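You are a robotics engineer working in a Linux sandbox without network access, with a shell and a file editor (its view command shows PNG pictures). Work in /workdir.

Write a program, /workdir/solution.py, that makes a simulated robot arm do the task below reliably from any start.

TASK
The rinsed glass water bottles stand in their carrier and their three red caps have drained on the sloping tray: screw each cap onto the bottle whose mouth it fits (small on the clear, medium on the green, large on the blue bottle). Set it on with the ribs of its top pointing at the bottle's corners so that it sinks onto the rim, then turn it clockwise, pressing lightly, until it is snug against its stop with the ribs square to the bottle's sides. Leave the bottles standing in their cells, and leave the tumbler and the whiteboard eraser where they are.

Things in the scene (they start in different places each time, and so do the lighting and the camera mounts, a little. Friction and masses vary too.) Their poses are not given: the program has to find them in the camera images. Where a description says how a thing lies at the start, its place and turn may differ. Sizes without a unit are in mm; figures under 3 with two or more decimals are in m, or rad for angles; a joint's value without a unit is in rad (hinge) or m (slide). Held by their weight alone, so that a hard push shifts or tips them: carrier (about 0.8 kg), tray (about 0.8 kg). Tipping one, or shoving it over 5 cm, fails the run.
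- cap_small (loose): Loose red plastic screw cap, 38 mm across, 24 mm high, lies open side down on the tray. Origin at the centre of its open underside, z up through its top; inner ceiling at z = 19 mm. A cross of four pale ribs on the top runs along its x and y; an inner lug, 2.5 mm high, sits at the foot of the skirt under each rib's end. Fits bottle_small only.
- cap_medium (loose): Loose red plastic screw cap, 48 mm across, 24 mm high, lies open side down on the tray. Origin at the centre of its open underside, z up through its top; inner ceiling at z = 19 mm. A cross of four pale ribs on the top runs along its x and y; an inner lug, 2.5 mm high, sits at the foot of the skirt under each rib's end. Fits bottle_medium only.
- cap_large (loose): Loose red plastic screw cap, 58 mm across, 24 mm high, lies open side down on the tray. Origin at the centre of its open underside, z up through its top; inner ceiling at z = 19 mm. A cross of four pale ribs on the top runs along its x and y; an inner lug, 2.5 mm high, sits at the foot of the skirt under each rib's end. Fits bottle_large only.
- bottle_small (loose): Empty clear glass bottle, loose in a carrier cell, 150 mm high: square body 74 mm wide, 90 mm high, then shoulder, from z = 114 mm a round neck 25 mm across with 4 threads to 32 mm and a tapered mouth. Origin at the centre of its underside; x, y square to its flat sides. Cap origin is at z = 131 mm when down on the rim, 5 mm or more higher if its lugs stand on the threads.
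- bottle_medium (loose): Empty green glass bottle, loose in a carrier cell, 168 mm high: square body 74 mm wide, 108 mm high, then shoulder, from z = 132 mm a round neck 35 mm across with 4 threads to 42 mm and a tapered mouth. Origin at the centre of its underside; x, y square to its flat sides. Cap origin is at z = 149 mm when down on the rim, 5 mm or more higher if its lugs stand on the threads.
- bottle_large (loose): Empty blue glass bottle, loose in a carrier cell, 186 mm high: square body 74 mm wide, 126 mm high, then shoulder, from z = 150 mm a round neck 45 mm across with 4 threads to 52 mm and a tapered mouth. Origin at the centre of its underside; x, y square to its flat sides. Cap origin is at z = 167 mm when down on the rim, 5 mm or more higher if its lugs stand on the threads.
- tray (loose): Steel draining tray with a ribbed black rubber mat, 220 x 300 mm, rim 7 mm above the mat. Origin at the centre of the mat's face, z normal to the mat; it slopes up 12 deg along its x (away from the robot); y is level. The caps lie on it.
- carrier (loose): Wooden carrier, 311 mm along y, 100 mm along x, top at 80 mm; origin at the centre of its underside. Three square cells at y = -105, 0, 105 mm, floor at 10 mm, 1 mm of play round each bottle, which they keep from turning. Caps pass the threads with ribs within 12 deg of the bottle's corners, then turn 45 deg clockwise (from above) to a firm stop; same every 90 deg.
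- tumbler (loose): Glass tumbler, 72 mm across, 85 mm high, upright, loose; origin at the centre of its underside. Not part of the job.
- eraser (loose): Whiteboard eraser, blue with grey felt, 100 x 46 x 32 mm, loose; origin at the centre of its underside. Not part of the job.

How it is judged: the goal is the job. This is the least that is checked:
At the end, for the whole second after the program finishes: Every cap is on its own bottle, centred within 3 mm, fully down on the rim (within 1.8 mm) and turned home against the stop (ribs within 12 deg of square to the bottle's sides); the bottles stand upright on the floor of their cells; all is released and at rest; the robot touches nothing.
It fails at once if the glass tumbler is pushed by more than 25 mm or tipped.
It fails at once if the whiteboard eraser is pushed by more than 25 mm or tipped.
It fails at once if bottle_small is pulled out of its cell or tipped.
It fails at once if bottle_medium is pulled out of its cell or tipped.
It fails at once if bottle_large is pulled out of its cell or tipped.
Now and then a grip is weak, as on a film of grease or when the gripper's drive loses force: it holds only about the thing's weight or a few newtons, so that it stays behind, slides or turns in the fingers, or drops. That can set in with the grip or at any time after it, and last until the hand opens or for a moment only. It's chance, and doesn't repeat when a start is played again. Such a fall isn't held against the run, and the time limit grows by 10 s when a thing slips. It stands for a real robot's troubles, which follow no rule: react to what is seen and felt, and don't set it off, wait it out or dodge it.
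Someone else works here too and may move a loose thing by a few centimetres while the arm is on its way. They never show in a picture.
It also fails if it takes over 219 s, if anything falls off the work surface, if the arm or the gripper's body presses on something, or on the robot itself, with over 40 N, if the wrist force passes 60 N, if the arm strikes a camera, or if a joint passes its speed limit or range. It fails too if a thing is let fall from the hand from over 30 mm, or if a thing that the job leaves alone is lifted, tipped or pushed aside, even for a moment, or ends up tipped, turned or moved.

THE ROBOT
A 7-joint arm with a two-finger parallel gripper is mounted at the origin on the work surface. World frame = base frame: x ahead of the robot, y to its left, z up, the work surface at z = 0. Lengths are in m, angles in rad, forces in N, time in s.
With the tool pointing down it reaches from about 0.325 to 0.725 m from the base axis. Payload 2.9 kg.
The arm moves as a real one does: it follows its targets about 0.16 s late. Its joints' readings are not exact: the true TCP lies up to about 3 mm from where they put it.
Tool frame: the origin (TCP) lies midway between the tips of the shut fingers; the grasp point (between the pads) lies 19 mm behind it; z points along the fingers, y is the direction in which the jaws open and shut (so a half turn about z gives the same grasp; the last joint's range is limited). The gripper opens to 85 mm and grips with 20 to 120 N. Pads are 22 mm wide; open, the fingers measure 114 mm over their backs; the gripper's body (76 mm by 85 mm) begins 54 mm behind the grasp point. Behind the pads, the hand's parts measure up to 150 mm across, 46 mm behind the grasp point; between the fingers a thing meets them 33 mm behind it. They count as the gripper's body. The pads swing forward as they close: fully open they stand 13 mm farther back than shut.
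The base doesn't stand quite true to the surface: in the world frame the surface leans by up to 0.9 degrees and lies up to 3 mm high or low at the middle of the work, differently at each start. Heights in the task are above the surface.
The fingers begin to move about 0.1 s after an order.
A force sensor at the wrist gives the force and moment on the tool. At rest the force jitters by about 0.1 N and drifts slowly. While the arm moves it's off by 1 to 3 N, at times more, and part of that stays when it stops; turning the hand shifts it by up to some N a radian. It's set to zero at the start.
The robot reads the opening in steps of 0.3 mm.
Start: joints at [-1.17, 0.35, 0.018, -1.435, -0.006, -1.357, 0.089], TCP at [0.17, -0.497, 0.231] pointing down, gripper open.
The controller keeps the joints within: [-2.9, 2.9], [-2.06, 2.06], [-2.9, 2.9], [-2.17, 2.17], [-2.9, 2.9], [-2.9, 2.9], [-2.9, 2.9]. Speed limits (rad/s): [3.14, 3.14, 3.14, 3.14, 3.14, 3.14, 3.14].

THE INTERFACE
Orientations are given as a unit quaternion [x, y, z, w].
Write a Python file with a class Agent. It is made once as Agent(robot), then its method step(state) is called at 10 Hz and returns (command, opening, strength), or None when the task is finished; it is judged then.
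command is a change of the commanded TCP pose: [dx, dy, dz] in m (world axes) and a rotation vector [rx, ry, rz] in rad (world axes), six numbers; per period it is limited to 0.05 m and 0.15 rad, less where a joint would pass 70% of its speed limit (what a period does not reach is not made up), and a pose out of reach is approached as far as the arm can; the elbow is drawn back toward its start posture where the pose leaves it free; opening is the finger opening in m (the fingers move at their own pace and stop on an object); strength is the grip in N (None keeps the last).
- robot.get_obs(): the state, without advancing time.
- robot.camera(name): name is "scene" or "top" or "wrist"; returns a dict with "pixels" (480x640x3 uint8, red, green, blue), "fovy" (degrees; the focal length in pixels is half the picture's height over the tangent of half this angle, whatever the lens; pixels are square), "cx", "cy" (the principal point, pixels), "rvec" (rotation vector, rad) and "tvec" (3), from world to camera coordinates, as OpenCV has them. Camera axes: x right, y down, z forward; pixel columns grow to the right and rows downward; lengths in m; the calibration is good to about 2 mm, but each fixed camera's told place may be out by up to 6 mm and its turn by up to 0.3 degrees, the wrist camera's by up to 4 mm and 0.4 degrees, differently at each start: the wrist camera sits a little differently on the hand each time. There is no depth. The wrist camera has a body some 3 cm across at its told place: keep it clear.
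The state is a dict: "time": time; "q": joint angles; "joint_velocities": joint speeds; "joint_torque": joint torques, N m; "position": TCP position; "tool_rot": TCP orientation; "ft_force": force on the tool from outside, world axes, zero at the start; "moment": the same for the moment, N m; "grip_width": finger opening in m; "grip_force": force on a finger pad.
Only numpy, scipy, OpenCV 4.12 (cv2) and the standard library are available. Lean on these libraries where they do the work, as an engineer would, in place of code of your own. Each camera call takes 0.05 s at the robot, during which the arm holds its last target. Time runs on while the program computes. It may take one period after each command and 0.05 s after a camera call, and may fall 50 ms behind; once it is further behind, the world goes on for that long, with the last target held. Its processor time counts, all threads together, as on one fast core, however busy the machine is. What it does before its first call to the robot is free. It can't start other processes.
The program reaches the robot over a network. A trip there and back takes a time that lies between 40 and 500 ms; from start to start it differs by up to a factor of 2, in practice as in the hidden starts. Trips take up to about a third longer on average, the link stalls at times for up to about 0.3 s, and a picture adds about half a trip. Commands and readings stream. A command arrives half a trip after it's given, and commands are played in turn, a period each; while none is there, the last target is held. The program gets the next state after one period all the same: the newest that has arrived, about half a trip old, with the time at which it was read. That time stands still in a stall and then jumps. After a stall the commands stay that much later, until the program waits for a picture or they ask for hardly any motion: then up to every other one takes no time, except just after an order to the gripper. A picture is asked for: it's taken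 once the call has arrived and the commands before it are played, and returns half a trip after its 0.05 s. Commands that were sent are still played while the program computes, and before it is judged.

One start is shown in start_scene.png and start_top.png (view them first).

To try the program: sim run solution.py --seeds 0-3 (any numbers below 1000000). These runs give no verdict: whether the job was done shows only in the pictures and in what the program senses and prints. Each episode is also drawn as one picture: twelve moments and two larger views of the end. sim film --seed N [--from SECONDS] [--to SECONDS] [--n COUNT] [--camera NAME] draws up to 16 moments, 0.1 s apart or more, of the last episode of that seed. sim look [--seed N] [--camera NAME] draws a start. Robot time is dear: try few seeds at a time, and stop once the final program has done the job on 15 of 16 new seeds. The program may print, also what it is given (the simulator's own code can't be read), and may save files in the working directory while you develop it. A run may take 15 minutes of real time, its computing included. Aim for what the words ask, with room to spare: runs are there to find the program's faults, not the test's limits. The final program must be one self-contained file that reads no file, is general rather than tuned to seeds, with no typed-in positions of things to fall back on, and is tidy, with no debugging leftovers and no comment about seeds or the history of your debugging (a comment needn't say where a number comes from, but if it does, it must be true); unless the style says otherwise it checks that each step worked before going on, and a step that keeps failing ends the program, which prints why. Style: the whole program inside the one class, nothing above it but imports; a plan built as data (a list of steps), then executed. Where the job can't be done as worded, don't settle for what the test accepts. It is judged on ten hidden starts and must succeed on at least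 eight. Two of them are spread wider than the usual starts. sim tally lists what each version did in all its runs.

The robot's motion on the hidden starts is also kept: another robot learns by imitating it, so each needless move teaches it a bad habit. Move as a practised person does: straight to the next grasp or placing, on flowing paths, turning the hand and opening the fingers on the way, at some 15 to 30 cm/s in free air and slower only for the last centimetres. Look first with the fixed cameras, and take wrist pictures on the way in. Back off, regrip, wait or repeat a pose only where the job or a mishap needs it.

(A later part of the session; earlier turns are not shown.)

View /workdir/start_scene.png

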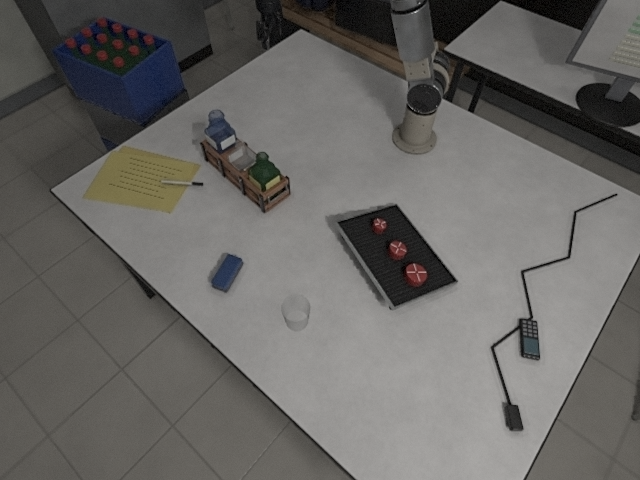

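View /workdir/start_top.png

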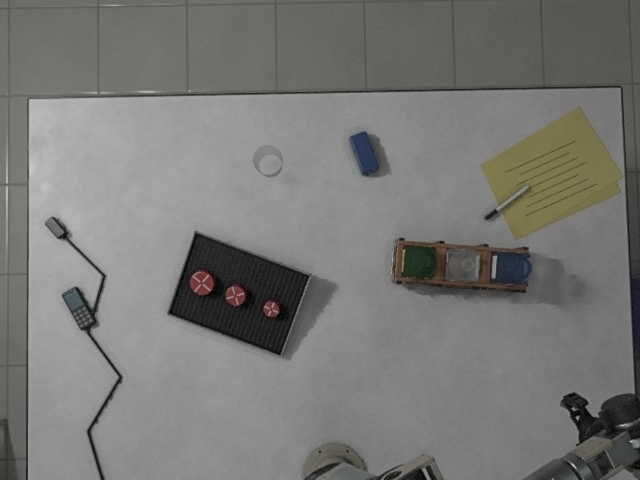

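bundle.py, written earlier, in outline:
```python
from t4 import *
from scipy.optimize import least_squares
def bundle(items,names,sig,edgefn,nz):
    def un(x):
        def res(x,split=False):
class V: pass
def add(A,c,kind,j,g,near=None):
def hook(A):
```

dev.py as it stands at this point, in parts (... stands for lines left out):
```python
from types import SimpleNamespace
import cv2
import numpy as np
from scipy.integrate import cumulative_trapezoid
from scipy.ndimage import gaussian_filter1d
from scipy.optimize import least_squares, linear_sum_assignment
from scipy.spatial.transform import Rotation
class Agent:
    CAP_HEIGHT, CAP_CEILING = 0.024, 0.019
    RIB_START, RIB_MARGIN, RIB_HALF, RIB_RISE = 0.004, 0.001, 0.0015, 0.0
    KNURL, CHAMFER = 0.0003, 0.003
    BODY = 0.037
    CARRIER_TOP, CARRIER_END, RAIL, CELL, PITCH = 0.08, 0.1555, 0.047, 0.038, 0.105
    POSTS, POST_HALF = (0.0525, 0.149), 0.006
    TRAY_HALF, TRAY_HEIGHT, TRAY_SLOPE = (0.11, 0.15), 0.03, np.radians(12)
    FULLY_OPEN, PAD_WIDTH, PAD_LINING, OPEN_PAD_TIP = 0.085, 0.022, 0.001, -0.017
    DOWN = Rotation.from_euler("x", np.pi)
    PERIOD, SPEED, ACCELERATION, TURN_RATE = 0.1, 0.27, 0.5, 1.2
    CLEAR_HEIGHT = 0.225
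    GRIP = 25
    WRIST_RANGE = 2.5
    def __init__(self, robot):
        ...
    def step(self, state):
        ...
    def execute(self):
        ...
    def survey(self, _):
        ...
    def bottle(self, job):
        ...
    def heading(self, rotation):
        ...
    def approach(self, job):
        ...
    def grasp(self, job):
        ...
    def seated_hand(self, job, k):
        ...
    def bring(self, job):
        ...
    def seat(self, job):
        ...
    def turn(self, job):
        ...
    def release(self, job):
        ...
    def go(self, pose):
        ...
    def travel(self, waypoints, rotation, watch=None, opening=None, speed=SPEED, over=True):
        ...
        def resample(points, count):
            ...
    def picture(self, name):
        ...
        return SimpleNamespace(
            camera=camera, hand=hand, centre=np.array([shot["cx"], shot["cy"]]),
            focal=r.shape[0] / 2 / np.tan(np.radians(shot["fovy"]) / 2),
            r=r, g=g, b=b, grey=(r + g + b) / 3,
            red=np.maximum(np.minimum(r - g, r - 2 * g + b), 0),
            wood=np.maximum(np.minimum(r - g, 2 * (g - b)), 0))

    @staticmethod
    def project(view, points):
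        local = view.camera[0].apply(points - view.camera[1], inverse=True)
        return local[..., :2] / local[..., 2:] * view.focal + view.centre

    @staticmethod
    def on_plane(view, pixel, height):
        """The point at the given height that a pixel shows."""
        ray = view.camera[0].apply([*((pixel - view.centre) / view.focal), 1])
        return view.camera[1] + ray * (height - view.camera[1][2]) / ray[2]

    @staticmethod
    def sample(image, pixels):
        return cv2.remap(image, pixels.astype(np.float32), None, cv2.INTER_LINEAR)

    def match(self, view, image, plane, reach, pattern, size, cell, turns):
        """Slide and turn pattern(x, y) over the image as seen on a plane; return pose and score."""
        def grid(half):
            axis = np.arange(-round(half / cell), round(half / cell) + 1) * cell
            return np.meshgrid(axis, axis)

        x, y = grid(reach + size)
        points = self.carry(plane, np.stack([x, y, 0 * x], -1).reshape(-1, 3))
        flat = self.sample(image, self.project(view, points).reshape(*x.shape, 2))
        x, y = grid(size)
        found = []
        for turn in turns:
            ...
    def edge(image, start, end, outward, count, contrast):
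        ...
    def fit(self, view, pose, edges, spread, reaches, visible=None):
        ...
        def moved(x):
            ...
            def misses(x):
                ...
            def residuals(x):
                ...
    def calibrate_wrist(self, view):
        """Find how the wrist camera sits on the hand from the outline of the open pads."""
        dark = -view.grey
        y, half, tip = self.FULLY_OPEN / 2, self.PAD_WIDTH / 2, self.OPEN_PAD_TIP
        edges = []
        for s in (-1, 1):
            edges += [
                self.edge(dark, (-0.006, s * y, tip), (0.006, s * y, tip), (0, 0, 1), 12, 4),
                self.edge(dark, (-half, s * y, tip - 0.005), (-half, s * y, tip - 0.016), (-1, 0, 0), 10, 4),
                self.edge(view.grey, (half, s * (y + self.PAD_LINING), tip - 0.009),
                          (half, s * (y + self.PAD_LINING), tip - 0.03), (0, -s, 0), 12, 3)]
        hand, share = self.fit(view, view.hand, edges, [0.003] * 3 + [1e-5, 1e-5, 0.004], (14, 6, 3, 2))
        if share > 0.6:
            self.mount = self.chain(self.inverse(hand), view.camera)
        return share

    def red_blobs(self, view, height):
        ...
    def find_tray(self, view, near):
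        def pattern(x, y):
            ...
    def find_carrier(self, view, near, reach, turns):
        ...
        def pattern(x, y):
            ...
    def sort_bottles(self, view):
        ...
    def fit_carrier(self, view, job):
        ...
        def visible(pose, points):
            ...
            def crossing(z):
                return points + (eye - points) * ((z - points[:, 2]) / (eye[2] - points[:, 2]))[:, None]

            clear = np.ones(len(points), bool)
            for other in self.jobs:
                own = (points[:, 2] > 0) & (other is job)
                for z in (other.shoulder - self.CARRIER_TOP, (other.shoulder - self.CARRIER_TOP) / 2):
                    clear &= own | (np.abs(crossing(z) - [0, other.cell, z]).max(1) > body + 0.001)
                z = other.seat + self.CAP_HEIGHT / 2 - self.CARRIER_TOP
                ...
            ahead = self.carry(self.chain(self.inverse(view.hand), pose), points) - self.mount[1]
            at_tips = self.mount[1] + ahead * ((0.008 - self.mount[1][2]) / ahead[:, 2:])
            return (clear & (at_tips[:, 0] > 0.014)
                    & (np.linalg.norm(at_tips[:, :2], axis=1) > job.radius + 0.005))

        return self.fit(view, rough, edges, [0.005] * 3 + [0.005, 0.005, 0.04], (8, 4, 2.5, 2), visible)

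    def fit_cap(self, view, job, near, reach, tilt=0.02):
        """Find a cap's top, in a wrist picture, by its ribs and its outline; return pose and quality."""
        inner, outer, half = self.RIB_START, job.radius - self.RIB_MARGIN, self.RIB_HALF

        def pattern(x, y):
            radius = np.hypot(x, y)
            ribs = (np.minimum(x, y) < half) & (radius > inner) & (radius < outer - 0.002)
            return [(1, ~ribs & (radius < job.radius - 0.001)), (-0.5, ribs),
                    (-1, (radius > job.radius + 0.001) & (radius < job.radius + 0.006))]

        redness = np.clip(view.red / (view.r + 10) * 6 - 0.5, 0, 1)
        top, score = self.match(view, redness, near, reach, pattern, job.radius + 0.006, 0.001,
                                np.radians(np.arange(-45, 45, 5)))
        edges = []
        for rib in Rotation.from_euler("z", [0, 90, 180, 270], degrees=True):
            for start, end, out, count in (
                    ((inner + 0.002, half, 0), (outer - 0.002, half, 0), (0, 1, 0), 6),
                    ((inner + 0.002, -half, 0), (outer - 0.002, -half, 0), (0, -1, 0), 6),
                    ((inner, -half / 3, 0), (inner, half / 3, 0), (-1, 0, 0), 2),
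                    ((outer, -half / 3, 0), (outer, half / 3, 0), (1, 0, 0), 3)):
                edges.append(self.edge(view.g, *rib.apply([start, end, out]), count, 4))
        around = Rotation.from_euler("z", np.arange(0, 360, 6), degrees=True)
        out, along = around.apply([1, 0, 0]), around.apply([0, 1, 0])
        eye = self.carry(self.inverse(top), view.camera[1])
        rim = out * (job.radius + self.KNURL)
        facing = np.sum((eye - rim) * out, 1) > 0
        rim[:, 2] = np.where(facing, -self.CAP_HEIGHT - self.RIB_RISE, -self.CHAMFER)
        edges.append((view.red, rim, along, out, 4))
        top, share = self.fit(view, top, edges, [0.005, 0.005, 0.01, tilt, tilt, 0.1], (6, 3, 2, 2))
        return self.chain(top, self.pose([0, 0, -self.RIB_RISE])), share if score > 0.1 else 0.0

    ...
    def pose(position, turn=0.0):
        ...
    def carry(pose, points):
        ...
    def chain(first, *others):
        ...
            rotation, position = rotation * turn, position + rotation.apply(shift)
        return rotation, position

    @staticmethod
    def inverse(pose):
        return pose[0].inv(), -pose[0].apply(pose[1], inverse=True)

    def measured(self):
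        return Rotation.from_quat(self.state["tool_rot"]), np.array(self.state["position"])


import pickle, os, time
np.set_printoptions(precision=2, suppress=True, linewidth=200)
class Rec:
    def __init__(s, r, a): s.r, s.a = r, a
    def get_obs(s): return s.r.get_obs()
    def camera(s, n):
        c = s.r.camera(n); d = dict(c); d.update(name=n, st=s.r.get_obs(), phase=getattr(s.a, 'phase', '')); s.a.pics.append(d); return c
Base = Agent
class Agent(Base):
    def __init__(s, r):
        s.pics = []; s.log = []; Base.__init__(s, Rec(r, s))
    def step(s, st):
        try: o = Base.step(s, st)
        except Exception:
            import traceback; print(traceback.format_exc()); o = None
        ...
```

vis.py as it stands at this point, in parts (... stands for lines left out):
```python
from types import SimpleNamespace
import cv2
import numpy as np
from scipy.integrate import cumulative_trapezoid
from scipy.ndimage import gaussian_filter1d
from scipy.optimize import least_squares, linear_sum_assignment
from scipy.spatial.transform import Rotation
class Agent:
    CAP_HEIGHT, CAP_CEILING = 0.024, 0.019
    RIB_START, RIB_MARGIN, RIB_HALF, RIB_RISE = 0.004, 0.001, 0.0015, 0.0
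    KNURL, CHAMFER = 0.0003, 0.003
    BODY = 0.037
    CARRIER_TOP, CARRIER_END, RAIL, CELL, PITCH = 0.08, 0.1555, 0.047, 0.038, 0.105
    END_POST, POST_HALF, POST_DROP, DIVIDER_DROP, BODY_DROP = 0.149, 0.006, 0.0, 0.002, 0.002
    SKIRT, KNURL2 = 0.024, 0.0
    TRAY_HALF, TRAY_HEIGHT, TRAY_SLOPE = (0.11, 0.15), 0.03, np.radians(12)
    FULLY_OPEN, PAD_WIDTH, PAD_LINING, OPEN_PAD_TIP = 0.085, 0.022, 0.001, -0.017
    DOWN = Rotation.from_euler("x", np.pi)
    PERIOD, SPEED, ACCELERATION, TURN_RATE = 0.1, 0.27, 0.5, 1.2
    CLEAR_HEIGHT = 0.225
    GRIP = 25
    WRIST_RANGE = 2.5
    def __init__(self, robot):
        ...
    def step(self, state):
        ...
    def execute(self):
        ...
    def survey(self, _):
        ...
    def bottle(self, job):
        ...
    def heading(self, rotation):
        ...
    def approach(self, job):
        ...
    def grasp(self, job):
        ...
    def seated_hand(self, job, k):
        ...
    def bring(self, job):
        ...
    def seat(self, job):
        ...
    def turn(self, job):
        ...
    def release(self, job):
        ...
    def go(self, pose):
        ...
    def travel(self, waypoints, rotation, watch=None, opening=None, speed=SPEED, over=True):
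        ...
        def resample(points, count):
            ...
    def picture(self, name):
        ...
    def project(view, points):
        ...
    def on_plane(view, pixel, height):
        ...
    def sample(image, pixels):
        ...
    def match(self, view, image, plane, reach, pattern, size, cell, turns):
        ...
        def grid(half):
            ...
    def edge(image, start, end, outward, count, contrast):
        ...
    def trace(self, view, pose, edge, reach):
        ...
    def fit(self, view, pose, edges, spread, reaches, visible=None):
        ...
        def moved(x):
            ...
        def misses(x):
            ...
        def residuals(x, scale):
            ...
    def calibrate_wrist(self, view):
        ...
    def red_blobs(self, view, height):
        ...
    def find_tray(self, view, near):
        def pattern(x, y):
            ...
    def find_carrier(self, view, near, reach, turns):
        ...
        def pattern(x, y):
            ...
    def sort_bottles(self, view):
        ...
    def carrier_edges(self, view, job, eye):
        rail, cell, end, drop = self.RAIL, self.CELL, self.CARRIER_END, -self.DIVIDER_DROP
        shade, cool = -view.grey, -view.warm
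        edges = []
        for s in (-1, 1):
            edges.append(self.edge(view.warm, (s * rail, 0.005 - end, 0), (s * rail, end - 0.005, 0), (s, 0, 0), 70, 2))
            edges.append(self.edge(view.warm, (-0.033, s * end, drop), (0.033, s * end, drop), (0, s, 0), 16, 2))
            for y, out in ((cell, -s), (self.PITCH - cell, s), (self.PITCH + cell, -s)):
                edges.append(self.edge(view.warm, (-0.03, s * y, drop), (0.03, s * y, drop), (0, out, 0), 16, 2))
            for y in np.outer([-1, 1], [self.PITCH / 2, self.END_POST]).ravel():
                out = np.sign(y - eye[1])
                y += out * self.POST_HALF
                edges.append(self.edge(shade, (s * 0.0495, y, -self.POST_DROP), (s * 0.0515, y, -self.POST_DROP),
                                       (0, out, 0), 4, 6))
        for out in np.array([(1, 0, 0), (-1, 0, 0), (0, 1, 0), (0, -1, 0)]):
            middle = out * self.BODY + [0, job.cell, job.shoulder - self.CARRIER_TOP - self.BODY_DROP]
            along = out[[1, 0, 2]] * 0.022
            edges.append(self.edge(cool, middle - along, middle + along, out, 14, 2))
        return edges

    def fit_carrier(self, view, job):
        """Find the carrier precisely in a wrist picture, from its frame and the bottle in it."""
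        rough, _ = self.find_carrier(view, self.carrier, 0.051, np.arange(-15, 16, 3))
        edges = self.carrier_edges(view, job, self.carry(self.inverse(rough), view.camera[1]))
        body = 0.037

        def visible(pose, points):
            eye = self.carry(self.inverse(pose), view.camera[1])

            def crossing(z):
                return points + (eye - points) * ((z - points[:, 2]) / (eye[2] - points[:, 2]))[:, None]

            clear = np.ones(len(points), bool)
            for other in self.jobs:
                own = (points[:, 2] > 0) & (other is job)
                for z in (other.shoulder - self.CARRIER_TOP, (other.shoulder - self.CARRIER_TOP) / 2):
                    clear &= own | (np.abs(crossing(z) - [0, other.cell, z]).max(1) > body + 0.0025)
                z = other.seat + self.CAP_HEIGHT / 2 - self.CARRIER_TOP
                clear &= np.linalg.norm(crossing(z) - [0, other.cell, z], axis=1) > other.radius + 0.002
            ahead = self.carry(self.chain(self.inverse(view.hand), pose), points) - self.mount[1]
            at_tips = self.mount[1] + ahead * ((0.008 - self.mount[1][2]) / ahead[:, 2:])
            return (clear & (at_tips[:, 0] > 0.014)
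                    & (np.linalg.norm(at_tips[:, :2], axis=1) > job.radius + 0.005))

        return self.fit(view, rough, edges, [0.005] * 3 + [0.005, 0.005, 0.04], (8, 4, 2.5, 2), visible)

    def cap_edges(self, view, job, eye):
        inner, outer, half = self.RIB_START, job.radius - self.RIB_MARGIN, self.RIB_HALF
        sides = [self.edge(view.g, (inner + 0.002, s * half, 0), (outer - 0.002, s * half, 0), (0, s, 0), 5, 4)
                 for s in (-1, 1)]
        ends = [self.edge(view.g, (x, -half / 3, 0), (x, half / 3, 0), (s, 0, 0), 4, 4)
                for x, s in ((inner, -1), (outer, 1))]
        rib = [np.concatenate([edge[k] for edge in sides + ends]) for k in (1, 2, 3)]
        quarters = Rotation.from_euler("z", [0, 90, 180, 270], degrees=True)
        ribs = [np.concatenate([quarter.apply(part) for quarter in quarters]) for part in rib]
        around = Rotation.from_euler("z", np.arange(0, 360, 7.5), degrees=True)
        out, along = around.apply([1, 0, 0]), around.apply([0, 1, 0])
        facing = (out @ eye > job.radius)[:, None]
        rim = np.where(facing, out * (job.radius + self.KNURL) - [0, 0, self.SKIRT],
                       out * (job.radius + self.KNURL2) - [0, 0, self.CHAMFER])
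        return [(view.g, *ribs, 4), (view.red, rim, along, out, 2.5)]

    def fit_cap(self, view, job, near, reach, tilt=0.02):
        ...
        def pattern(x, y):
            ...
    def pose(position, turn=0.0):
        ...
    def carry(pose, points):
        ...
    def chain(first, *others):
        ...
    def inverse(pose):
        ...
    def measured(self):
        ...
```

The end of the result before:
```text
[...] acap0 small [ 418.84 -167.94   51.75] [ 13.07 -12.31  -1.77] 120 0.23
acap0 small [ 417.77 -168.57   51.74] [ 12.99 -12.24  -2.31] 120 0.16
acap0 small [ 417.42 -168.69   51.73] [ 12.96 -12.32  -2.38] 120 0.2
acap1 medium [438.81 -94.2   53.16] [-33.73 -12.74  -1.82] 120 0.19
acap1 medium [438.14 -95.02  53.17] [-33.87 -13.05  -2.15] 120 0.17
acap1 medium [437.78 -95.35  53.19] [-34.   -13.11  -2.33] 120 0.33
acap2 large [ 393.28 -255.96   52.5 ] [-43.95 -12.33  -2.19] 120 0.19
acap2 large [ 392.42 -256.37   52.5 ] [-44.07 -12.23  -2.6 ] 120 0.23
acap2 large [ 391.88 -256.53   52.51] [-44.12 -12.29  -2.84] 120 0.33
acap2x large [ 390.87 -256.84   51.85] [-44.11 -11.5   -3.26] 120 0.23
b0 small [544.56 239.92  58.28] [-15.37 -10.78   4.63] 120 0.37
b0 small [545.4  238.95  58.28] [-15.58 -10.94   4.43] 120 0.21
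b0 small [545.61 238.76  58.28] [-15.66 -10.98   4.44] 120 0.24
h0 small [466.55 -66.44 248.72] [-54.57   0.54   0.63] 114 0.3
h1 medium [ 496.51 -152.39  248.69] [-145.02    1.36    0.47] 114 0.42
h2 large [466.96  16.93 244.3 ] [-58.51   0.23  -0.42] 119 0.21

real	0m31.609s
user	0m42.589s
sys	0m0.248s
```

```bash
cd /workdir; cat > b2.py <<'E'
from bundle import *
Agent.SKIRT=0.0255
bundle(caps,['RIB_START','RIB_MARGIN','RIB_HALF','KNURL','KNURL2','CHAMFER'],3,lambda A,v,j,e:A.cap_edges(v,j,e),np.array([1e-3,1e-3,.1e-3,.005,.005]))
Agent.DIVIDER_DROP=0.0;Agent.BODY=0.037;Agent.POST_DROP=0
bundle(cars,['RAIL','CARRIER_END','CELL','END_POST','POST_HALF','BODY_DROP'],5,lambda A,v,j,e:A.carrier_edges(v,j,e),np.array([1e-3,1e-3,.3e-3,.002,.002]))
print('free')
for A,v,job,p,g,_ in cars:
    p,q=A.fit_carrier(v,job);b=A.carry(p,[0,job.cell,job.seat-.06]);print(g,job.name,round(v.camera[1][2],2),round(q,2),p[1]*1e3,p[0].as_euler('zyx',degrees=True),b*1e3)
for A,v,job,p,g,_ in caps:
    p,q=A.fit_cap(v,job,p,0.01);print(g,round(q,2),p[1]*1e3,p[0].as_euler('zyx',degrees=True))
E
python3 b2.py
```

```text
cal 1.0
cal 1.0
{'RIB_START': np.float64(4.09), 'RIB_MARGIN': np.float64(1.46), 'RIB_HALF': np.float64(1.41), 'KNURL': np.float64(-0.06), 'KNURL2': np.float64(-0.15), 'CHAMFER': np.float64(2.54)}
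{'RIB_START': np.float64(4.09), 'RIB_MARGIN': np.float64(1.49), 'RIB_HALF': np.float64(1.41), 'KNURL': np.float64(-0.12), 'KNURL2': np.float64(-0.18), 'CHAMFER': np.float64(2.51)}
{'RIB_START': np.float64(4.09), 'RIB_MARGIN': np.float64(1.48), 'RIB_HALF': np.float64(1.41), 'KNURL': np.float64(-0.1), 'KNURL2': np.float64(-0.17), 'CHAMFER': np.float64(2.51)}
acap0 small [ 418.51 -168.26   52.99] [ 13.   -12.38  -2.02] 120 0.26
acap0 small [ 417.47 -168.95   52.96] [ 12.95 -12.29  -2.51] 120 0.18
acap0 small [ 417.11 -169.24   52.96] [ 12.85 -12.35  -2.81] 120 0.19
acap1 medium [438.67 -94.44  54.12] [-33.78 -12.81  -2.03] 120 0.18
acap1 medium [438.04 -95.3   54.11] [-33.9  -13.05  -2.32] 120 0.18
acap1 medium [437.71 -95.75  54.13] [-34.04 -13.16  -2.56] 120 0.34
acap2 large [ 393.14 -256.11   53.1 ] [-43.96 -12.54  -2.11] 120 0.21
acap2 large [ 392.28 -256.56   53.09] [-44.11 -12.54  -2.54] 120 0.21
acap2 large [ 391.73 -256.81   53.11] [-44.16 -12.3   -2.9 ] 120 0.32
acap2x large [ 390.95 -256.98   52.62] [-44.12 -11.69  -3.16] 120 0.23
b0 small [544.41 239.63  59.55] [-15.41 -10.76   4.48] 120 0.37
b0 small [545.33 238.53  59.53] [-15.58 -10.94   4.43] 120 0.22
b0 small [545.59 238.21  59.54] [-15.68 -10.84   4.09] 120 0.24
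h0 small [466.98 -66.8  249.85] [-54.61  -0.04   0.41] 114 0.3
h1 medium [ 496.38 -152.89  249.67] [-144.96    1.65    0.18] 115 0.45
h2 large [467.23  16.9  244.85] [-58.51   0.11  -0.43] 119 0.22
{'RAIL': np.float64(47.6), 'CARRIER_END': np.float64(154.89), 'CELL': np.float64(38.39), 'END_POST': np.float64(147.31), 'POST_HALF': np.float64(6.4), 'BODY_DROP': np.float64(7.48)}
{'RAIL': np.float64(47.68), 'CARRIER_END': np.float64(154.95), 'CELL': np.float64(38.37), 'END_POST': np.float64(147.17), 'POST_HALF': np.float64(6.55), 'BODY_DROP': np.float64(7.81)}
{'RAIL': np.float64(47.7), 'CARRIER_END': np.float64(154.99), 'CELL': np.float64(38.37), 'END_POST': np.float64(147.19), 'POST_HALF': np.float64(6.56), 'BODY_DROP': np.float64(7.86)}
a small [596.04 161.95  79.19] [ 1.24 -0.67  0.4 ] 154 0.28
a small [596.21 162.78  79.27] [ 1.35 -0.69  0.37] 170 0.19
a medium [591.98 162.69  78.23] [ 1.36 -0.8   0.46] 185 0.25
a medium [591.91 161.3   78.2 ] [ 1.19 -0.85  0.36] 150 0.24
a large [593.86 160.37  79.18] [ 1.14 -0.73  0.64] 167 0.2
a large [593.43 161.62  79.09] [ 1.27 -0.63  0.53] 222 0.16
b large [ 490.31 -105.35   77.94] [-9.76  0.29  1.47] 96 0.22
b small [ 491.66 -105.5    78.54] [-9.86  0.36  1.33] 163 0.15
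b medium [ 492.7  -105.91   78.57] [-9.8   0.31  1.31] 112 0.2
b small [ 491.92 -105.26   78.67] [-9.8   0.36  1.34] 167 0.18
b small [ 490.85 -106.23   78.67] [-9.84  0.48  1.15] 194 0.28
c medium [ 493.86 -104.17   77.69] [-11.84   0.03   0.81] 160 0.26
d large [ 490.97 -103.45   79.04] [-14.65  -0.31   1.22] 183 0.26
free
a small 0.37 0.98 [596.15 162.02  78.9 ] [ 1.19 -0.08  0.12] [598.22  56.87 159.67]
a small 0.47 1.0 [596.29 162.82  79.34] [ 1.33  0.02 -0.03] [598.76  57.89 160.39]
a medium 0.47 1.0 [592.04 162.64  76.98] [1.33 0.09 0.49] [589.76 266.77 176.87]
a medium 0.37 0.89 [591.93 161.28  77.8 ] [ 1.18 -0.6   0.36] [588.72 265.64 177.42]
a large 0.37 0.89 [593.86 160.33  79.29] [ 1.14 -0.61  0.66] [592.6  158.99 196.27]
a large 0.48 0.95 [593.38 161.63  79.3 ] [ 1.27 -0.37  0.53] [592.62 160.54 196.3 ]
b large 0.37 0.92 [ 490.17 -105.38   77.42] [-9.81 -0.5   1.25] [507.05  -4.5  196.8 ]
b small 0.37 0.82 [ 491.65 -105.42   78.3 ] [-9.86  0.06  0.67] [ 491.74 -106.37  159.3 ]
b medium 0.37 0.98 [ 492.82 -105.98   76.98] [-9.75 -0.27  0.82] [ 474.57 -210.86  174.41]
b small 0.45 0.92 [ 491.92 -104.92   78.33] [-9.77  0.06  0.61] [ 492.01 -105.77  159.33]
b small 0.37 0.94 [ 490.84 -106.04   78.74] [-9.87  0.03  0.5 ] [ 490.87 -106.74  159.74]
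c medium 0.37 0.95 [ 493.81 -104.15   77.28] [-11.82   0.     0.51] [ 472.32 -207.8   175.36]
d large 0.37 0.88 [ 490.99 -103.69   78.27] [-14.71  -0.11   0.74] [517.41  -3.65 196.62]
acap0 0.92 [ 418.31 -168.51   53.68] [ 13.21 -12.73  -0.81]
acap0 0.94 [ 417.52 -168.9    52.8 ] [ 12.97 -12.11  -2.51]
acap0 0.95 [ 417.13 -169.18   52.85] [ 12.81 -12.33  -2.97]
acap1 0.9 [438.86 -94.22  53.05] [-33.35 -11.28  -0.92]
acap1 0.95 [438.05 -95.26  53.96] [-33.9  -13.11  -2.2 ]
acap1 0.89 [437.69 -95.78  54.22] [-34.09 -13.27  -2.73]
acap2 0.93 [ 393.34 -255.98   52.3 ] [-43.34 -12.48   0.2 ]
acap2 0.96 [ 392.33 -256.49   52.84] [-44.11 -12.77  -2.38]
acap2 0.95 [ 391.72 -256.86   53.24] [-44.17 -12.07  -3.14]
acap2x 0.9 [ 390.94 -256.97   52.54] [-44.11 -11.67  -3.08]
b0 0.92 [544.37 239.33  60.49] [-14.97  -9.62   6.07]
b0 0.96 [545.33 238.61  59.26] [-15.57 -11.23   4.69]
b0 0.98 [545.59 238.3   59.35] [-15.69 -10.73   3.79]
h0 0.86 [466.96 -66.78 249.79] [-54.6   -0.05   0.4 ]
h1 0.92 [ 496.39 -152.89  249.68] [-144.97    1.66    0.18]
h2 0.88 [467.22  16.9  244.83] [-58.5    0.17  -0.47]
```

```bash
cd /workdir; cat > solution.py <<'E'
from types import SimpleNamespace

import cv2
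import numpy as np
from scipy.ndimage import gaussian_filter1d
from scipy.optimize import least_squares, linear_sum_assignment
from scipy.spatial.transform import Rotation


class Agent:
    """Screws three caps onto their bottles.

    The top camera gives the layout. On the way in, one wrist picture locates each cap, and another
    locates the held cap and the carrier together. Seating and turning go by feel, and a picture
    between the opened fingers checks the result. A pose is a pair (rotation, position); a cap's
    pose is that of its top, the carrier's that of its top face. Lengths are in m.
    """

    # Name, cap radius, and the heights in the carrier of the bottle's shoulder and of its cap's top.
    SIZES = (("small", 0.019, 0.100, 0.165), ("medium", 0.024, 0.118, 0.183), ("large", 0.029, 0.136, 0.201))
    CAP_HEIGHT, CAP_DEPTH = 0.024, 0.019
    TRAY_HALF, TRAY_HEIGHT, TRAY_SLOPE = (0.11, 0.15), 0.03, np.radians(12)
    CARRIER_TOP, CARRIER_END, PITCH, BODY = 0.08, 0.155, 0.105, 0.037

    # Edges as they show in wrist pictures.
    RIB_START, RIB_MARGIN, RIB_HALF, RIB_RISE, CHAMFER = 0.0041, 0.0015, 0.0014, 0.0015, 0.0025
    RAIL, CELL, END_POST, POST_HALF, BODY_ROUNDING = 0.0477, 0.0384, 0.1472, 0.0065, 0.0078
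    FULLY_OPEN, PAD_HALF, PAD_LINING, OPEN_PAD_TIP = 0.085, 0.011, 0.001, -0.017

    PERIOD, SPEED, NEAR_SPEED, ACCELERATION, TURN_RATE = 0.1, 0.27, 0.1, 0.7, 1.2
    DOWN = Rotation.from_euler("x", np.pi)
    UP = np.array([0.0, 0.0, 1.0])
    CLEAR_HEIGHT = 0.225       # TCP height at which a held cap clears every bottle
    WRIST_RANGE = 2.5          # how far the hand may head away from straight out from the base
    GRASP_DEPTH = 0.021        # TCP below the cap's top
    GRIP, PRESS, SNUG = 25.0, 4.0, 0.12    # N, N, N m
    MAX_SETBACKS = 6           # for one cap

    def __init__(self, robot):
        self.robot = robot
        self.state = self.target = None
        self.opening = self.FULLY_OPEN
        self.told_mount = self.mount = None
        self.tray = self.carrier = None
        self.held = self.rest_force = None
        self.jobs = [SimpleNamespace(name=name, radius=radius, shoulder=shoulder, height=height,
                                     cell=None, top=None, entry=None, setbacks=0)
                     for name, radius, shoulder, height in self.SIZES]
        self.screw_on = [self.seat, self.turn, self.release]
        self.fetch = [self.approach, self.grasp, self.bring, self.lower] + self.screw_on
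        self.plan = ([(self.survey, None)]
                     + [(action, job) for job in self.jobs for action in self.fetch]
                     + [(self.withdraw, None)])
        self.commands = self.execute()

    def step(self, state):
        self.state = state
        command = next(self.commands, None)
        return None if command is None else (command, self.opening, self.GRIP)

    def execute(self):
        """Run the plan. A step that fails returns why, and the steps that now finish its cap."""
        while self.plan:
            action, job = self.plan.pop(0)
            self.phase = action.__name__  #DEV
            setback = yield from action(job)
            if setback:
                reason, actions = setback
                label = f"{job.name} cap" if job else action.__name__
                if not actions or job.setbacks == self.MAX_SETBACKS:
                    print(f"Giving up, {label}: {reason}.")
                    return
                print(f"{self.state['time']:.1f} s, {label}: {reason}.")
                job.setbacks += 1
                self.plan = [(a, job) for a in actions] + [s for s in self.plan if s[1] is not job]
        print("All three caps are screwed on.")

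    # ------------------------------------------------------------------ steps

    def survey(self, _):
        """Find the caps, tray and carrier from above, and how the wrist camera sits on the hand."""
        self.target = self.measured()  #DEV
        yield np.zeros(6)
        view = self.picture("top")
        blobs = sorted(self.red_blobs(view, self.TRAY_HEIGHT + self.CAP_HEIGHT), key=lambda b: b[1])
        if len(blobs) < len(self.jobs):
            return "the three caps are not in view", None
        self.tray, tray_score = self.find_tray(view, np.median([b[0] for b in blobs], 0))
        blobs = [b for b in blobs if self.over_tray(b[0])]
        middle = self.pose([*view.camera[1][:2], self.CARRIER_TOP])
        self.carrier, carrier_score = self.find_carrier(view, middle, 0.5, np.arange(-60, 61, 4))
        if tray_score < 0.5 or carrier_score < 0.2 or len(blobs) != len(self.jobs):
            return "the carrier, or the tray with three caps, is not in view", None
        self.sort_bottles(view)
        for job, (centre, _) in zip(self.jobs, blobs):
            job.top = self.lying_at(view, centre)
        cal = self.calibrate_wrist(self.picture("wrist"))
        self.target = self.measured()
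        print('cal', cal, self.target[1] * 1e3, tray_score, carrier_score)  #DEV

    def approach(self, job):
        """Fly to just above the cap, opening the fingers on the way, and look at it."""
        rotation = self.grasp_rotation(job)
        above = job.top[1] + job.top[0].apply([0, 0, 0.03])
        yield from self.fly([*self.way_out(), above], rotation, opening=2 * job.radius + 0.02)
        view = self.picture("wrist")
        self.resync()
        top, quality = self.fit_cap(view, job, job.top, 0.06)
        print('cap', job.name, round(quality, 2), (top[1] - job.top[1]) * 1e3, top[1] * 1e3)  #DEV
        if quality < 0.6 or abs(self.carry(self.inverse(job.top), top[1])[2]) > 0.02:
            return "it is not where it was", [self.search]
        job.top = top
        if self.on_bottle(job):
            return "it lies on its bottle", [self.regrip] + self.screw_on
        rows, columns = np.nonzero(view.red[::6, ::6] > 25)
        seen = self.on_plane(view, 6.0 * np.c_[columns, rows], top[1][2])
        others = seen[np.linalg.norm(seen - top[1], axis=1) > job.radius + 0.014]
        job.grip_rotation = self.grasp_rotation(job, others, keep=True)

    def grasp(self, job):
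        yield from self.close_on(job, job.grip_rotation)
        if not self.holding(job):
            return "the fingers missed it", self.fetch

    def bring(self, job):
        """Carry the cap to where the wrist camera sees both it and its bottle, and look."""
        heading = self.heading(self.target[0])
        way, azimuth = self.bearing(self.bottle(job)[1] - job.top[1]), self.bearing(self.bottle(job)[1])

        def awkwardness(entry):
            new = self.heading(self.hand_at(job, entry)[0])
            overturned = max(new - azimuth, azimuth - new + np.pi / 4) > self.WRIST_RANGE
            return 10 * overturned + abs(new - way) + 0.7 * abs(new - heading)

        job.entry = min(np.radians([45, 135, 225, 315]), key=awkwardness)
        rotation, position = self.hand_at(job, job.entry)
        lookout = np.r_[(position - rotation.apply([0.05, 0, 0]))[:2], self.CLEAR_HEIGHT]
        if not (yield from self.fly([*self.way_out(), lookout], rotation, go_on=lambda: self.holding(job))):
            return self.lost(job)
        view = self.picture("wrist")
        self.resync()
        if not self.holding(job):
            return self.lost(job)
        expected = self.chain(view.hand, self.held)
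        top, quality = self.fit_cap(view, job, expected, 0.015)
        carrier, carrier_quality = self.fit_carrier(view, job)
        held = self.chain(self.inverse(view.hand), top)
        print('held', round(quality, 2), held[1] * 1e3, np.degrees((self.held[0].inv() * held[0]).as_rotvec()), 'carrier', round(carrier_quality, 2), (carrier[1] - self.carrier[1]) * 1e3, carrier[1] * 1e3, carrier[0].as_euler('zyx', degrees=True))  #DEV
        if quality < 0.5:
            return "it does not show clearly in the hand", self.fetch[2:]
        self.held = held
        if carrier_quality < 0.6:
            return "the carrier does not show clearly", [self.find_carrier_again] + self.fetch[2:]
        moved = np.linalg.norm(carrier[1] - self.carrier[1])
        self.carrier = carrier
        if moved > 0.03:
            return "the carrier has been moved", self.fetch[2:]

    def lower(self, job):
        """Bring the cap over the mouth, its ribs pointing at the bottle's corners."""
        self.rest_force = np.array(self.state["ft_force"])
        rotation, position = self.hand_at(job, job.entry)
        mouth = position + self.UP * (self.CAP_DEPTH + 0.004)
        over = np.r_[position[:2], max(mouth[2] + 0.014, self.target[1][2] - 0.015)]
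        arrived = yield from self.follow([over, mouth], rotation, self.NEAR_SPEED, end_speed=0.02,
                                         go_on=lambda: self.holding(job))
        if not arrived:
            return self.lost(job)

    def seat(self, job):
        """Sink the cap until the rim pushes back."""
        rotation, position = self.hand_at(job, job.entry)
        self.seat_pos = position  #DEV
        while True:
            ordered, height = self.target[1][2] - position[2], self.state["position"][2] - position[2]
            force = self.state["ft_force"][2] - self.rest_force[2]
            if not self.holding(job):
                return self.lost(job)
            if force > 0.6 * self.PRESS and height < 0.0025:
                print('seated', round(height * 1e3, 1), round(ordered * 1e3, 1), self.state['ft_force'] - self.rest_force)  #DEV
                return None
            if force > 3 * self.PRESS:
                yield self.go((rotation, np.r_[position[:2], self.state["position"][2]]))
                if height > self.CAP_DEPTH - 0.005:
                    return "it stands on the mouth", self.fetch[2:]
                return "it does not sink onto the rim", [self.release]
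            if ordered < -0.005:
                return "it gives way in the fingers", [self.release]
            sink = np.clip(0.3 * (ordered + 0.0005), 0.0003, 0.002)
            yield self.go((rotation, position + self.UP * (ordered - sink)))

    def turn(self, job):
        """Turn clockwise, pressing lightly, until the stop is felt."""
        angle = job.entry
        home = np.floor((job.entry + np.radians(15)) / (np.pi / 2)) * np.pi / 2
        depth = self.target[1][2] - self.hand_at(job, angle)[1][2]
        rest_moment, rate = self.state["moment"][2], 0.0
        while angle > home - np.radians(9) and self.holding(job):
            if self.state["moment"][2] - rest_moment > self.SNUG:
                break
            rate = np.clip(0.3 * (angle - home), 0.006, min(0.06, rate + 0.02))
            angle -= rate
            force = self.state["ft_force"][2] - self.rest_force[2]
            depth = max(depth + np.clip(2e-5 * (force - self.PRESS), -1e-4, 3e-4), -0.005)
            rotation, position = self.hand_at(job, angle)
            yield self.go((rotation, position + self.UP * depth))
        print('turned', np.degrees(angle - home).round(1), self.state['moment'][2] - rest_moment)  #DEV
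        if self.DBG:  #DEV
            yield from self.hold(3)  #DEV
            top, q = self.fit_cap(self.picture('wrist'), job, self.bottle(job), 0.012)  #DEV
            rel = self.chain(self.inverse(self.bottle(job)), top)  #DEV
            print('  before release', round(q, 2), rel[1] * 1e3, rel[0].as_euler('zyx', degrees=True))  #DEV

    def release(self, job):
        """Let go, and check between the open fingers that the cap is down and home."""
        self.opening = 2 * job.radius + 0.014
        yield from self.hold(2)
        view = self.picture("wrist")
        self.resync(0.0)
        top, quality = self.fit_cap(view, job, self.chain(view.hand, self.held), 0.02)
        if quality < 0.5:
            return "it is not on its bottle", [self.search]
        job.top = top
        carrier, carrier_quality = self.fit_carrier(view, job)
        rel = self.chain(self.inverse(self.bottle(job)), top)  #DEV
        print('final', round(quality, 2), rel[1] * 1e3, rel[0].as_euler('zyx', degrees=True), 'carrier', round(carrier_quality, 2), (carrier[1] - self.carrier[1]) * 1e3, (self.carrier[0].inv() * carrier[0]).as_euler('zyx', degrees=True))  #DEV
        if not self.on_bottle(job):
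            return "it lies askew on its bottle", self.fetch[1:]
        raised, angle = self.progress(job)
        if raised > 0.003 or angle > np.radians(7):
            return (f"it is {raised * 1e3:.0f} mm above the rim and {np.degrees(angle):.0f} deg from home",
                    [self.regrip] + self.screw_on)

    def withdraw(self, _):
        yield from self.follow([self.target[1] + self.UP * 0.06], self.target[0], self.SPEED)
        yield from self.hold(2)

    # ------------------------------------------------------------------ steps after a mishap

    def regrip(self, job):
        """Take a new hold of a cap that lies on its bottle; line it up if it is not yet caught."""
        raised, angle = self.progress(job)
        least = self.bearing(job.top[1]) - self.WRIST_RANGE + np.pi / 4
        heading = max(self.heading(self.target[0]), least)
        yield from self.close_on(job, self.facing(job.top[0], heading))
        if not self.holding(job):
            return "the fingers missed it", self.fetch
        self.rest_force = np.array(self.open_force)
        job.entry = self.twist(self.carrier[0].inv() * job.top[0])
        if raised > 0.003 or angle > np.radians(30):
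            job.entry = (np.floor(job.entry / (np.pi / 2)) + 0.5) * np.pi / 2
            rotation, position = self.hand_at(job, job.entry)
            yield from self.follow([position + self.UP * (max(raised, 0) + 0.001)], rotation, self.NEAR_SPEED)

    def search(self, job):
        """Look for a lost cap with the fixed cameras."""
        yield from self.hold(1)
        view = self.picture("top")
        known = [other.top[1] for other in self.jobs if other is not job]
        blobs = self.red_blobs(view, self.TRAY_HEIGHT + self.CAP_HEIGHT)
        print('search', blobs)  #DEV
        return "it is nowhere to be seen", None

    def find_carrier_again(self, job):
        yield from self.hold(1)

    def lost(self, job):
        if np.linalg.norm(self.state["position"] - job.top[1]) < 0.1:
            return "it slipped out of the fingers", self.fetch
        return "it slipped out of the fingers", [self.search]

    # ------------------------------------------------------------------ the hand and the cap

    def bottle(self, job):
        """Pose of the cap's top when it is screwed home."""
        return self.chain(self.carrier, self.pose([0, job.cell, job.height - self.CARRIER_TOP]))

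    def hand_at(self, job, angle):
        """Hand pose that puts the held cap on the rim, turned by angle against the carrier."""
        return self.chain(self.bottle(job), self.pose([0, 0, 0], angle), self.inverse(self.held))

    def on_bottle(self, job):
        rotation, offset = self.chain(self.inverse(self.bottle(job)), job.top)
        return np.hypot(*offset[:2]) < 0.007 and -0.01 < offset[2] < 0.012 and rotation.apply(self.UP)[2] > 0.985

    def progress(self, job):
        """How far a cap on its bottle still has to sink and to turn."""
        rotation, offset = self.chain(self.inverse(self.bottle(job)), job.top)
        return offset[2], (self.twist(rotation) + np.radians(15)) % (np.pi / 2) - np.radians(15)

    def holding(self, job):
        return abs(self.state["grip_width"] - 2 * job.radius) < 0.005

    def over_tray(self, point):
        return np.all(np.abs(self.carry(self.inverse(self.tray), point)[:2]) < self.TRAY_HALF)

    def lying_at(self, view, point):
        """Pose of an upright cap on the tray or the table, seen in line with the given point."""
        ground = self.tray if self.over_tray(point) else self.pose([0, 0, 0])
        eye, seen = self.carry(self.inverse(ground), [view.camera[1], point])
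        return self.chain(ground, self.pose(eye + (seen - eye) * (self.CAP_HEIGHT - eye[2]) / (seen - eye)[2]))

    def close_on(self, job, rotation):
        """Put the fingers round the cap and close them."""
        normal = job.top[0].apply(self.UP)
        goal = job.top[1] - normal * self.GRASP_DEPTH
        above = (self.target[1] - goal) @ normal
        self.open_force = self.state["ft_force"]
        waypoints = [goal + normal * (above - 0.012)] * bool(above > 0.04) + [goal]
        yield from self.follow(waypoints, rotation, self.NEAR_SPEED)
        self.opening = 0.0
        self.held = self.chain(self.inverse(self.target), job.top)
        deadline = self.state["time"] + 2
        while self.state["grip_width"] > 2 * job.radius + 0.005 and self.state["time"] < deadline:
            yield from self.hold(1)

    def grasp_rotation(self, job, red_points=(), keep=False):
        """A grasp square to the cap that keeps the hand clear of things and needs little turning."""
        reach = job.radius + 0.01
        fingers = [(x, s * y, z) for x in (-0.011, 0.011) for s in (-1, 1)
                   for y in (reach - 0.005, reach + 0.005, reach + 0.015) for z in (0, -0.03)]
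        body = [(x, y, -0.065) for x in (-0.03, 0.03) for y in (-0.075, 0, 0.075)]
        camera = [self.mount[1] + [x, y, 0.02] for x in (-0.02, 0.025) for y in (-0.025, 0.025)]
        now, way = self.heading(self.target[0]), self.bearing(self.bottle(job)[1] - job.top[1])
        headings = now + np.arange(-5, 5, 0.1)
        headings = headings[np.abs(headings - self.bearing(job.top[1])) < self.WRIST_RANGE]
        rotations = self.facing(job.top[0], headings)
        points = (np.einsum("hij,pj->hpi", rotations.as_matrix(), fingers + body + camera)
                  + self.carry(job.top, [0, 0, -self.GRASP_DEPTH]))

        discs = [(other.top[1], other.radius) for other in self.jobs if other is not job and not keep]
        discs += [(point, 0.0) for point in red_points]
        gaps = [np.maximum(np.linalg.norm(points[..., :2] - c[:2], axis=2) - r, points[..., 2] - c[2] - 0.01)
                for c, r in discs]
        local = self.carry(self.inverse(self.carrier), points.reshape(-1, 3)).reshape(points.shape)
        boxes = [(0, 0.055, self.CARRIER_END + 0.01, self.CARRIER_TOP)]
        for other in self.jobs:
            boxes += [(other.cell, self.BODY, self.BODY, other.shoulder + 0.015),
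                      (other.cell, other.radius, other.radius, other.height)]
        gaps += [np.max([np.abs(local[..., 0]) - x, np.abs(local[..., 1] - centre) - y,
                         local[..., 2] + self.CARRIER_TOP - z], 0) - 0.01 for centre, x, y, z in boxes]
        crowding = np.maximum((0.004 if keep else 0.012) - np.min(gaps, axis=(0, 2)), 0)
        detour = 0 if keep else np.maximum(np.abs(headings - way) - 0.6, 0)
        return rotations[int(np.argmin(300 * crowding + detour + 0.4 * np.abs(headings - now)))]

    # ------------------------------------------------------------------ motion

    def go(self, pose):
        """The command that moves the target to the pose."""
        command = np.r_[pose[1] - self.target[1], (pose[0] * self.target[0].inv()).as_rotvec()]
        self.target = pose
        return command

    def hold(self, periods):
        for _ in range(periods):
            yield np.zeros(6)

    def resync(self, tolerance=0.005):
        """With the arm at rest, correct the reckoned target if the arm did not get all the way."""
        print('  bias', (self.target[1] - self.state['position']) * 1e3)  #DEV
        if np.linalg.norm(self.target[1] - self.state["position"]) > tolerance:
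            self.target = self.measured()

    def way_out(self):
        """A waypoint straight back along the fingers, unless the hand is in free air already."""
        rotation, position = self.target
        return [position - rotation.apply([0, 0, 0.04])] * bool(position[2] < self.CLEAR_HEIGHT - 0.01)

    @staticmethod
    def resample(points, count=200):
        """Evenly spaced points along a polyline, and its length."""
        along = np.r_[0, np.cumsum(np.linalg.norm(np.diff(points, axis=0), axis=1))]
        even = np.linspace(0, along[-1], count)
        return np.stack([np.interp(even, along, axis) for axis in np.transpose(points)], 1), along[-1]

    def fly(self, waypoints, rotation, **options):
        """Follow the waypoints, but over the bottles and round the base."""
        start = np.array([self.target[1], *waypoints[:-1]])
        path, _ = self.resample([start[-1], waypoints[-1]])
        path[:, :2] *= np.maximum(1, 0.33 / np.linalg.norm(path[:, :2], axis=1))[:, None]
        local = self.carry(self.inverse(self.carrier), path)
        gap = np.hypot(local[:, 0], np.maximum(np.abs(local[:, 1]) - self.PITCH, 0))
        floor = np.minimum(self.CLEAR_HEIGHT + 0.005, self.CLEAR_HEIGHT - 1.2 * (gap - 0.11))
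        if np.linalg.norm(path[-1, :2] - path[0, :2]) > 0.02:
            path[:, 2] = np.maximum(path[:, 2], floor)
            for a, b in zip(range(1), range(1)):
                pass
            path[:, 2] = self.taut(path[:, 2])
        return (yield from self.follow([*start[1:], *path, waypoints[-1]], rotation, self.SPEED, **options))

    @staticmethod
    def taut(heights):
        """The lowest arch over evenly spaced heights."""
        points = np.c_[np.linspace(0, 1, len(heights)), heights]
        hull = cv2.convexHull(np.r_[points, [[0, -1], [1, -1]]].astype(np.float32))[:, 0]
        hull = hull[hull[:, 1] > -1]
        return np.interp(points[:, 0], *hull[np.argsort(hull[:, 0])].T)

    def follow(self, waypoints, rotation, speed, end_speed=0.0, opening=None, go_on=None):
        """Move smoothly through the waypoints while turning; brake and return False if go_on fails."""
        path, length = self.resample([self.target[1], *waypoints])
        length = max(length, 1e-4)
        along = np.linspace(0, length, len(path))
        pace = np.minimum(speed, np.sqrt(np.minimum(2 * self.ACCELERATION * along,
                                                    2 * self.ACCELERATION * (length - along) + end_speed ** 2)))
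        times = np.r_[0, np.cumsum(2 * np.diff(along) / (pace[1:] + pace[:-1]))]
        angles = np.array([(r * self.DOWN).as_euler("zyx") for r in (self.target[0], rotation)])
        duration = max(times[-1], 1.5 * np.abs(angles[1] - angles[0]).max() / self.TURN_RATE)
        periods = int(np.ceil(duration / self.PERIOD))
        shares = np.clip(np.arange(-1, periods + 3) / periods, 0, 1)
        poses = np.c_[np.stack([np.interp(shares * times[-1], times, axis) for axis in path.T], 1),
                      angles[0] + np.outer(shares ** 2 * (3 - 2 * shares), angles[1] - angles[0])]
        poses = np.r_[gaussian_filter1d(poses, 1.2, axis=0, mode="nearest", radius=2)[1:]]
        if end_speed:
            poses = poses[:-1]
        for k, pose in enumerate(poses):
            if opening and k >= 0.4 * len(poses) - 1:
                self.opening = opening
            command = self.go((Rotation.from_euler("zyx", pose[3:]) * self.DOWN, pose[:3]))
            yield command
            if go_on and not go_on():
                for share in (0.75, 0.5, 0.25):
                    yield self.go((Rotation.from_rotvec(share * command[3:]) * self.target[0],
                                   self.target[1] + share * command[:3]))
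                return False
        return True

E
python3 - <<'E'
s=open('/workdir/vision.part').read()
s=s.replace('''        ray = view.camera[0].apply([*((pixel - view.centre) / view.focal), 1])
        return view.camera[1] + ray * (height - view.camera[1][2]) / ray[2]''','''        ray = view.camera[0].apply(np.insert((pixel - view.centre) / view.focal, 2, 1, axis=-1))
        return view.camera[1] + ray * (height - view.camera[1][2]) / ray[..., 2:]''')
s=s.replace('self.PAD_WIDTH / 2','self.PAD_HALF')
s=s.replace('rail, cell, end, drop = self.RAIL, self.CELL, self.CARRIER_END, -self.DIVIDER_DROP','rail, cell, end = self.RAIL, self.CELL, self.CARRIER_END').replace(', drop)',', 0)').replace('-self.POST_DROP','0').replace('BODY_DROP','BODY_ROUNDING')
s=s.replace('        body = 0.037\n','').replace('> body + 0.0025','> self.BODY + 0.0025')
s=s.replace('other.seat + self.CAP_HEIGHT / 2 - self.CARRIER_TOP','other.height - self.CAP_HEIGHT / 2 - self.CARRIER_TOP')
s=s.replace('''        rim = np.where(facing, out * (job.radius + self.KNURL) - [0, 0, self.SKIRT],
                       out * (job.radius + self.KNURL2) - [0, 0, self.CHAMFER])''','''        rim = out * job.radius - self.UP * np.where(facing, self.CAP_HEIGHT + self.RIB_RISE, self.CHAMFER)''')
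s=s.replace('out * job.radius - self.UP','out * (job.radius - 0.00015) - self.UP')
s=s.replace('def fit_cap(self, view, job, near, reach, tilt=0.02):','def fit_cap(self, view, job, near, reach):')
s=s.replace('''        top, share = self.fit(view, top, edges, [0.005, 0.005, 0.01, tilt, tilt, 0.1], (6, 3, 2, 2))
''','''        rough = top
        top, share = self.fit(view, rough, edges, [0.005, 0.005, 0.01, 0.003, 0.003, 0.1], (6, 3, 2, 2))
        if share < 0.75:
            tilted = self.fit(view, rough, edges, [0.005, 0.005, 0.01, 0.2, 0.2, 0.1], (10, 8, 6, 4, 3, 2))
            if tilted[1] > share + 0.1:
                top, share = tilted
''')
s=s.replace('''    def measured(self):''','''    @staticmethod
    def bearing(vector):
        return np.arctan2(vector[1], vector[0])

    @staticmethod
    def twist(rotation):
        return rotation.as_euler("zyx")[0]

    def heading(self, rotation):
        """Direction in which the hand's camera side points."""
        return self.twist(rotation * self.DOWN)

    def facing(self, surface, heading):
        """Hand rotation, or several, pointing straight into a surface."""
        return surface * Rotation.from_euler("z", heading - self.twist(surface)) * self.DOWN

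    def measured(self):''')
open('/workdir/solution.py','a').write(s)
s=open('/workdir/solution.py').read()
s=s.replace("            for a, b in zip(range(1), range(1)):\n                pass\n","")
open('/workdir/src.py','w').write(s)
E
rm solution.py; sed -i 's/^class Agent(Base):/class Agent(Base):\n    DBG = True/' dev.part; cat src.py dev.part > dev.py; sim run dev.py --seeds 3
```

```text
seed 3: ran (29.1 s, 0.31 s of it while the program computed)
  peaks (forces smoothed over 0.04 s; joint_speed as a share of its limit): {'wrist_N': 6.41, 'joint_speed': 0.24}
  printed:
    cal 1.0 [ 174.73 -492.89  228.34] 0.9241091012954712 0.47958242893218994
      bias [ 5.94  3.55 -2.53]
    cap small 0.94 [-0.22  6.43 -1.64] [ 416.47 -171.06   51.83]
      bias [-1.26 -0.05 -0.65]
    held 0.92 [ -1.32   0.25 -19.95] [-0.01  0.03  0.02] carrier 0.99 [ 3.8   5.43 -0.11] [596.33 160.21  79.89] [ 1.18 -0.2  -0.17]
    seated 2.1 -1.3 [-0.58 -0.09  2.87]
    turned -6.0 0.16687373813099268
      before release 0.89 [ 0.88 -0.59 -3.72] [-5.15  2.37  0.25]
      bias [-1.94 -0.17 -0.12]
    final 0.93 [-2.41 -1.23 -4.7 ] [ 7.87 -0.45  0.06] carrier 0.72 [ 0.11  0.64 -0.47] [-0.04 -0.02 -0.15]
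    19.5 s, small cap: it is -5 mm above the rim and 8 deg from home.
    21.1 s, small cap: it gives way in the fingers.
      bias [ 1.08  0.52 -0.82]
    final 0.89 [-2.07 -1.05 -4.24] [10.31 -0.29  0.05] carrier 0.73 [0.21 0.38 0.1 ] [-0.12  0.02  0.15]
    22.1 s, small cap: it is -4 mm above the rim and 10 deg from home.
    23.7 s, small cap: it gives way in the fingers.
      bias [-0.45 -0.04 -0.08]
    final 0.93 [-1.58 -0.84 -4.45] [11.75 -0.26  0.11] carrier 0.74 [ 0.12  0.63 -0.75] [-0.08 -0.04 -0.3 ]
    24.8 s, small cap: it is -4 mm above the rim and 12 deg from home.
    26.4 s, small cap: it gives way in the fingers.
      bias [0.3  0.08 0.23]
    final 0.91 [-1.47 -0.69 -4.26] [11.89 -0.28  0.29] carrier 0.71 [ 0.06  0.61 -0.92] [-0.06 -0.01 -0.37]
    Giving up, small cap: it is -4 mm above the rim and 12 deg from home.
    saved r1868064
seed 3 drawn, picture: /workdir/pics/film_19_3.png
1 run
```

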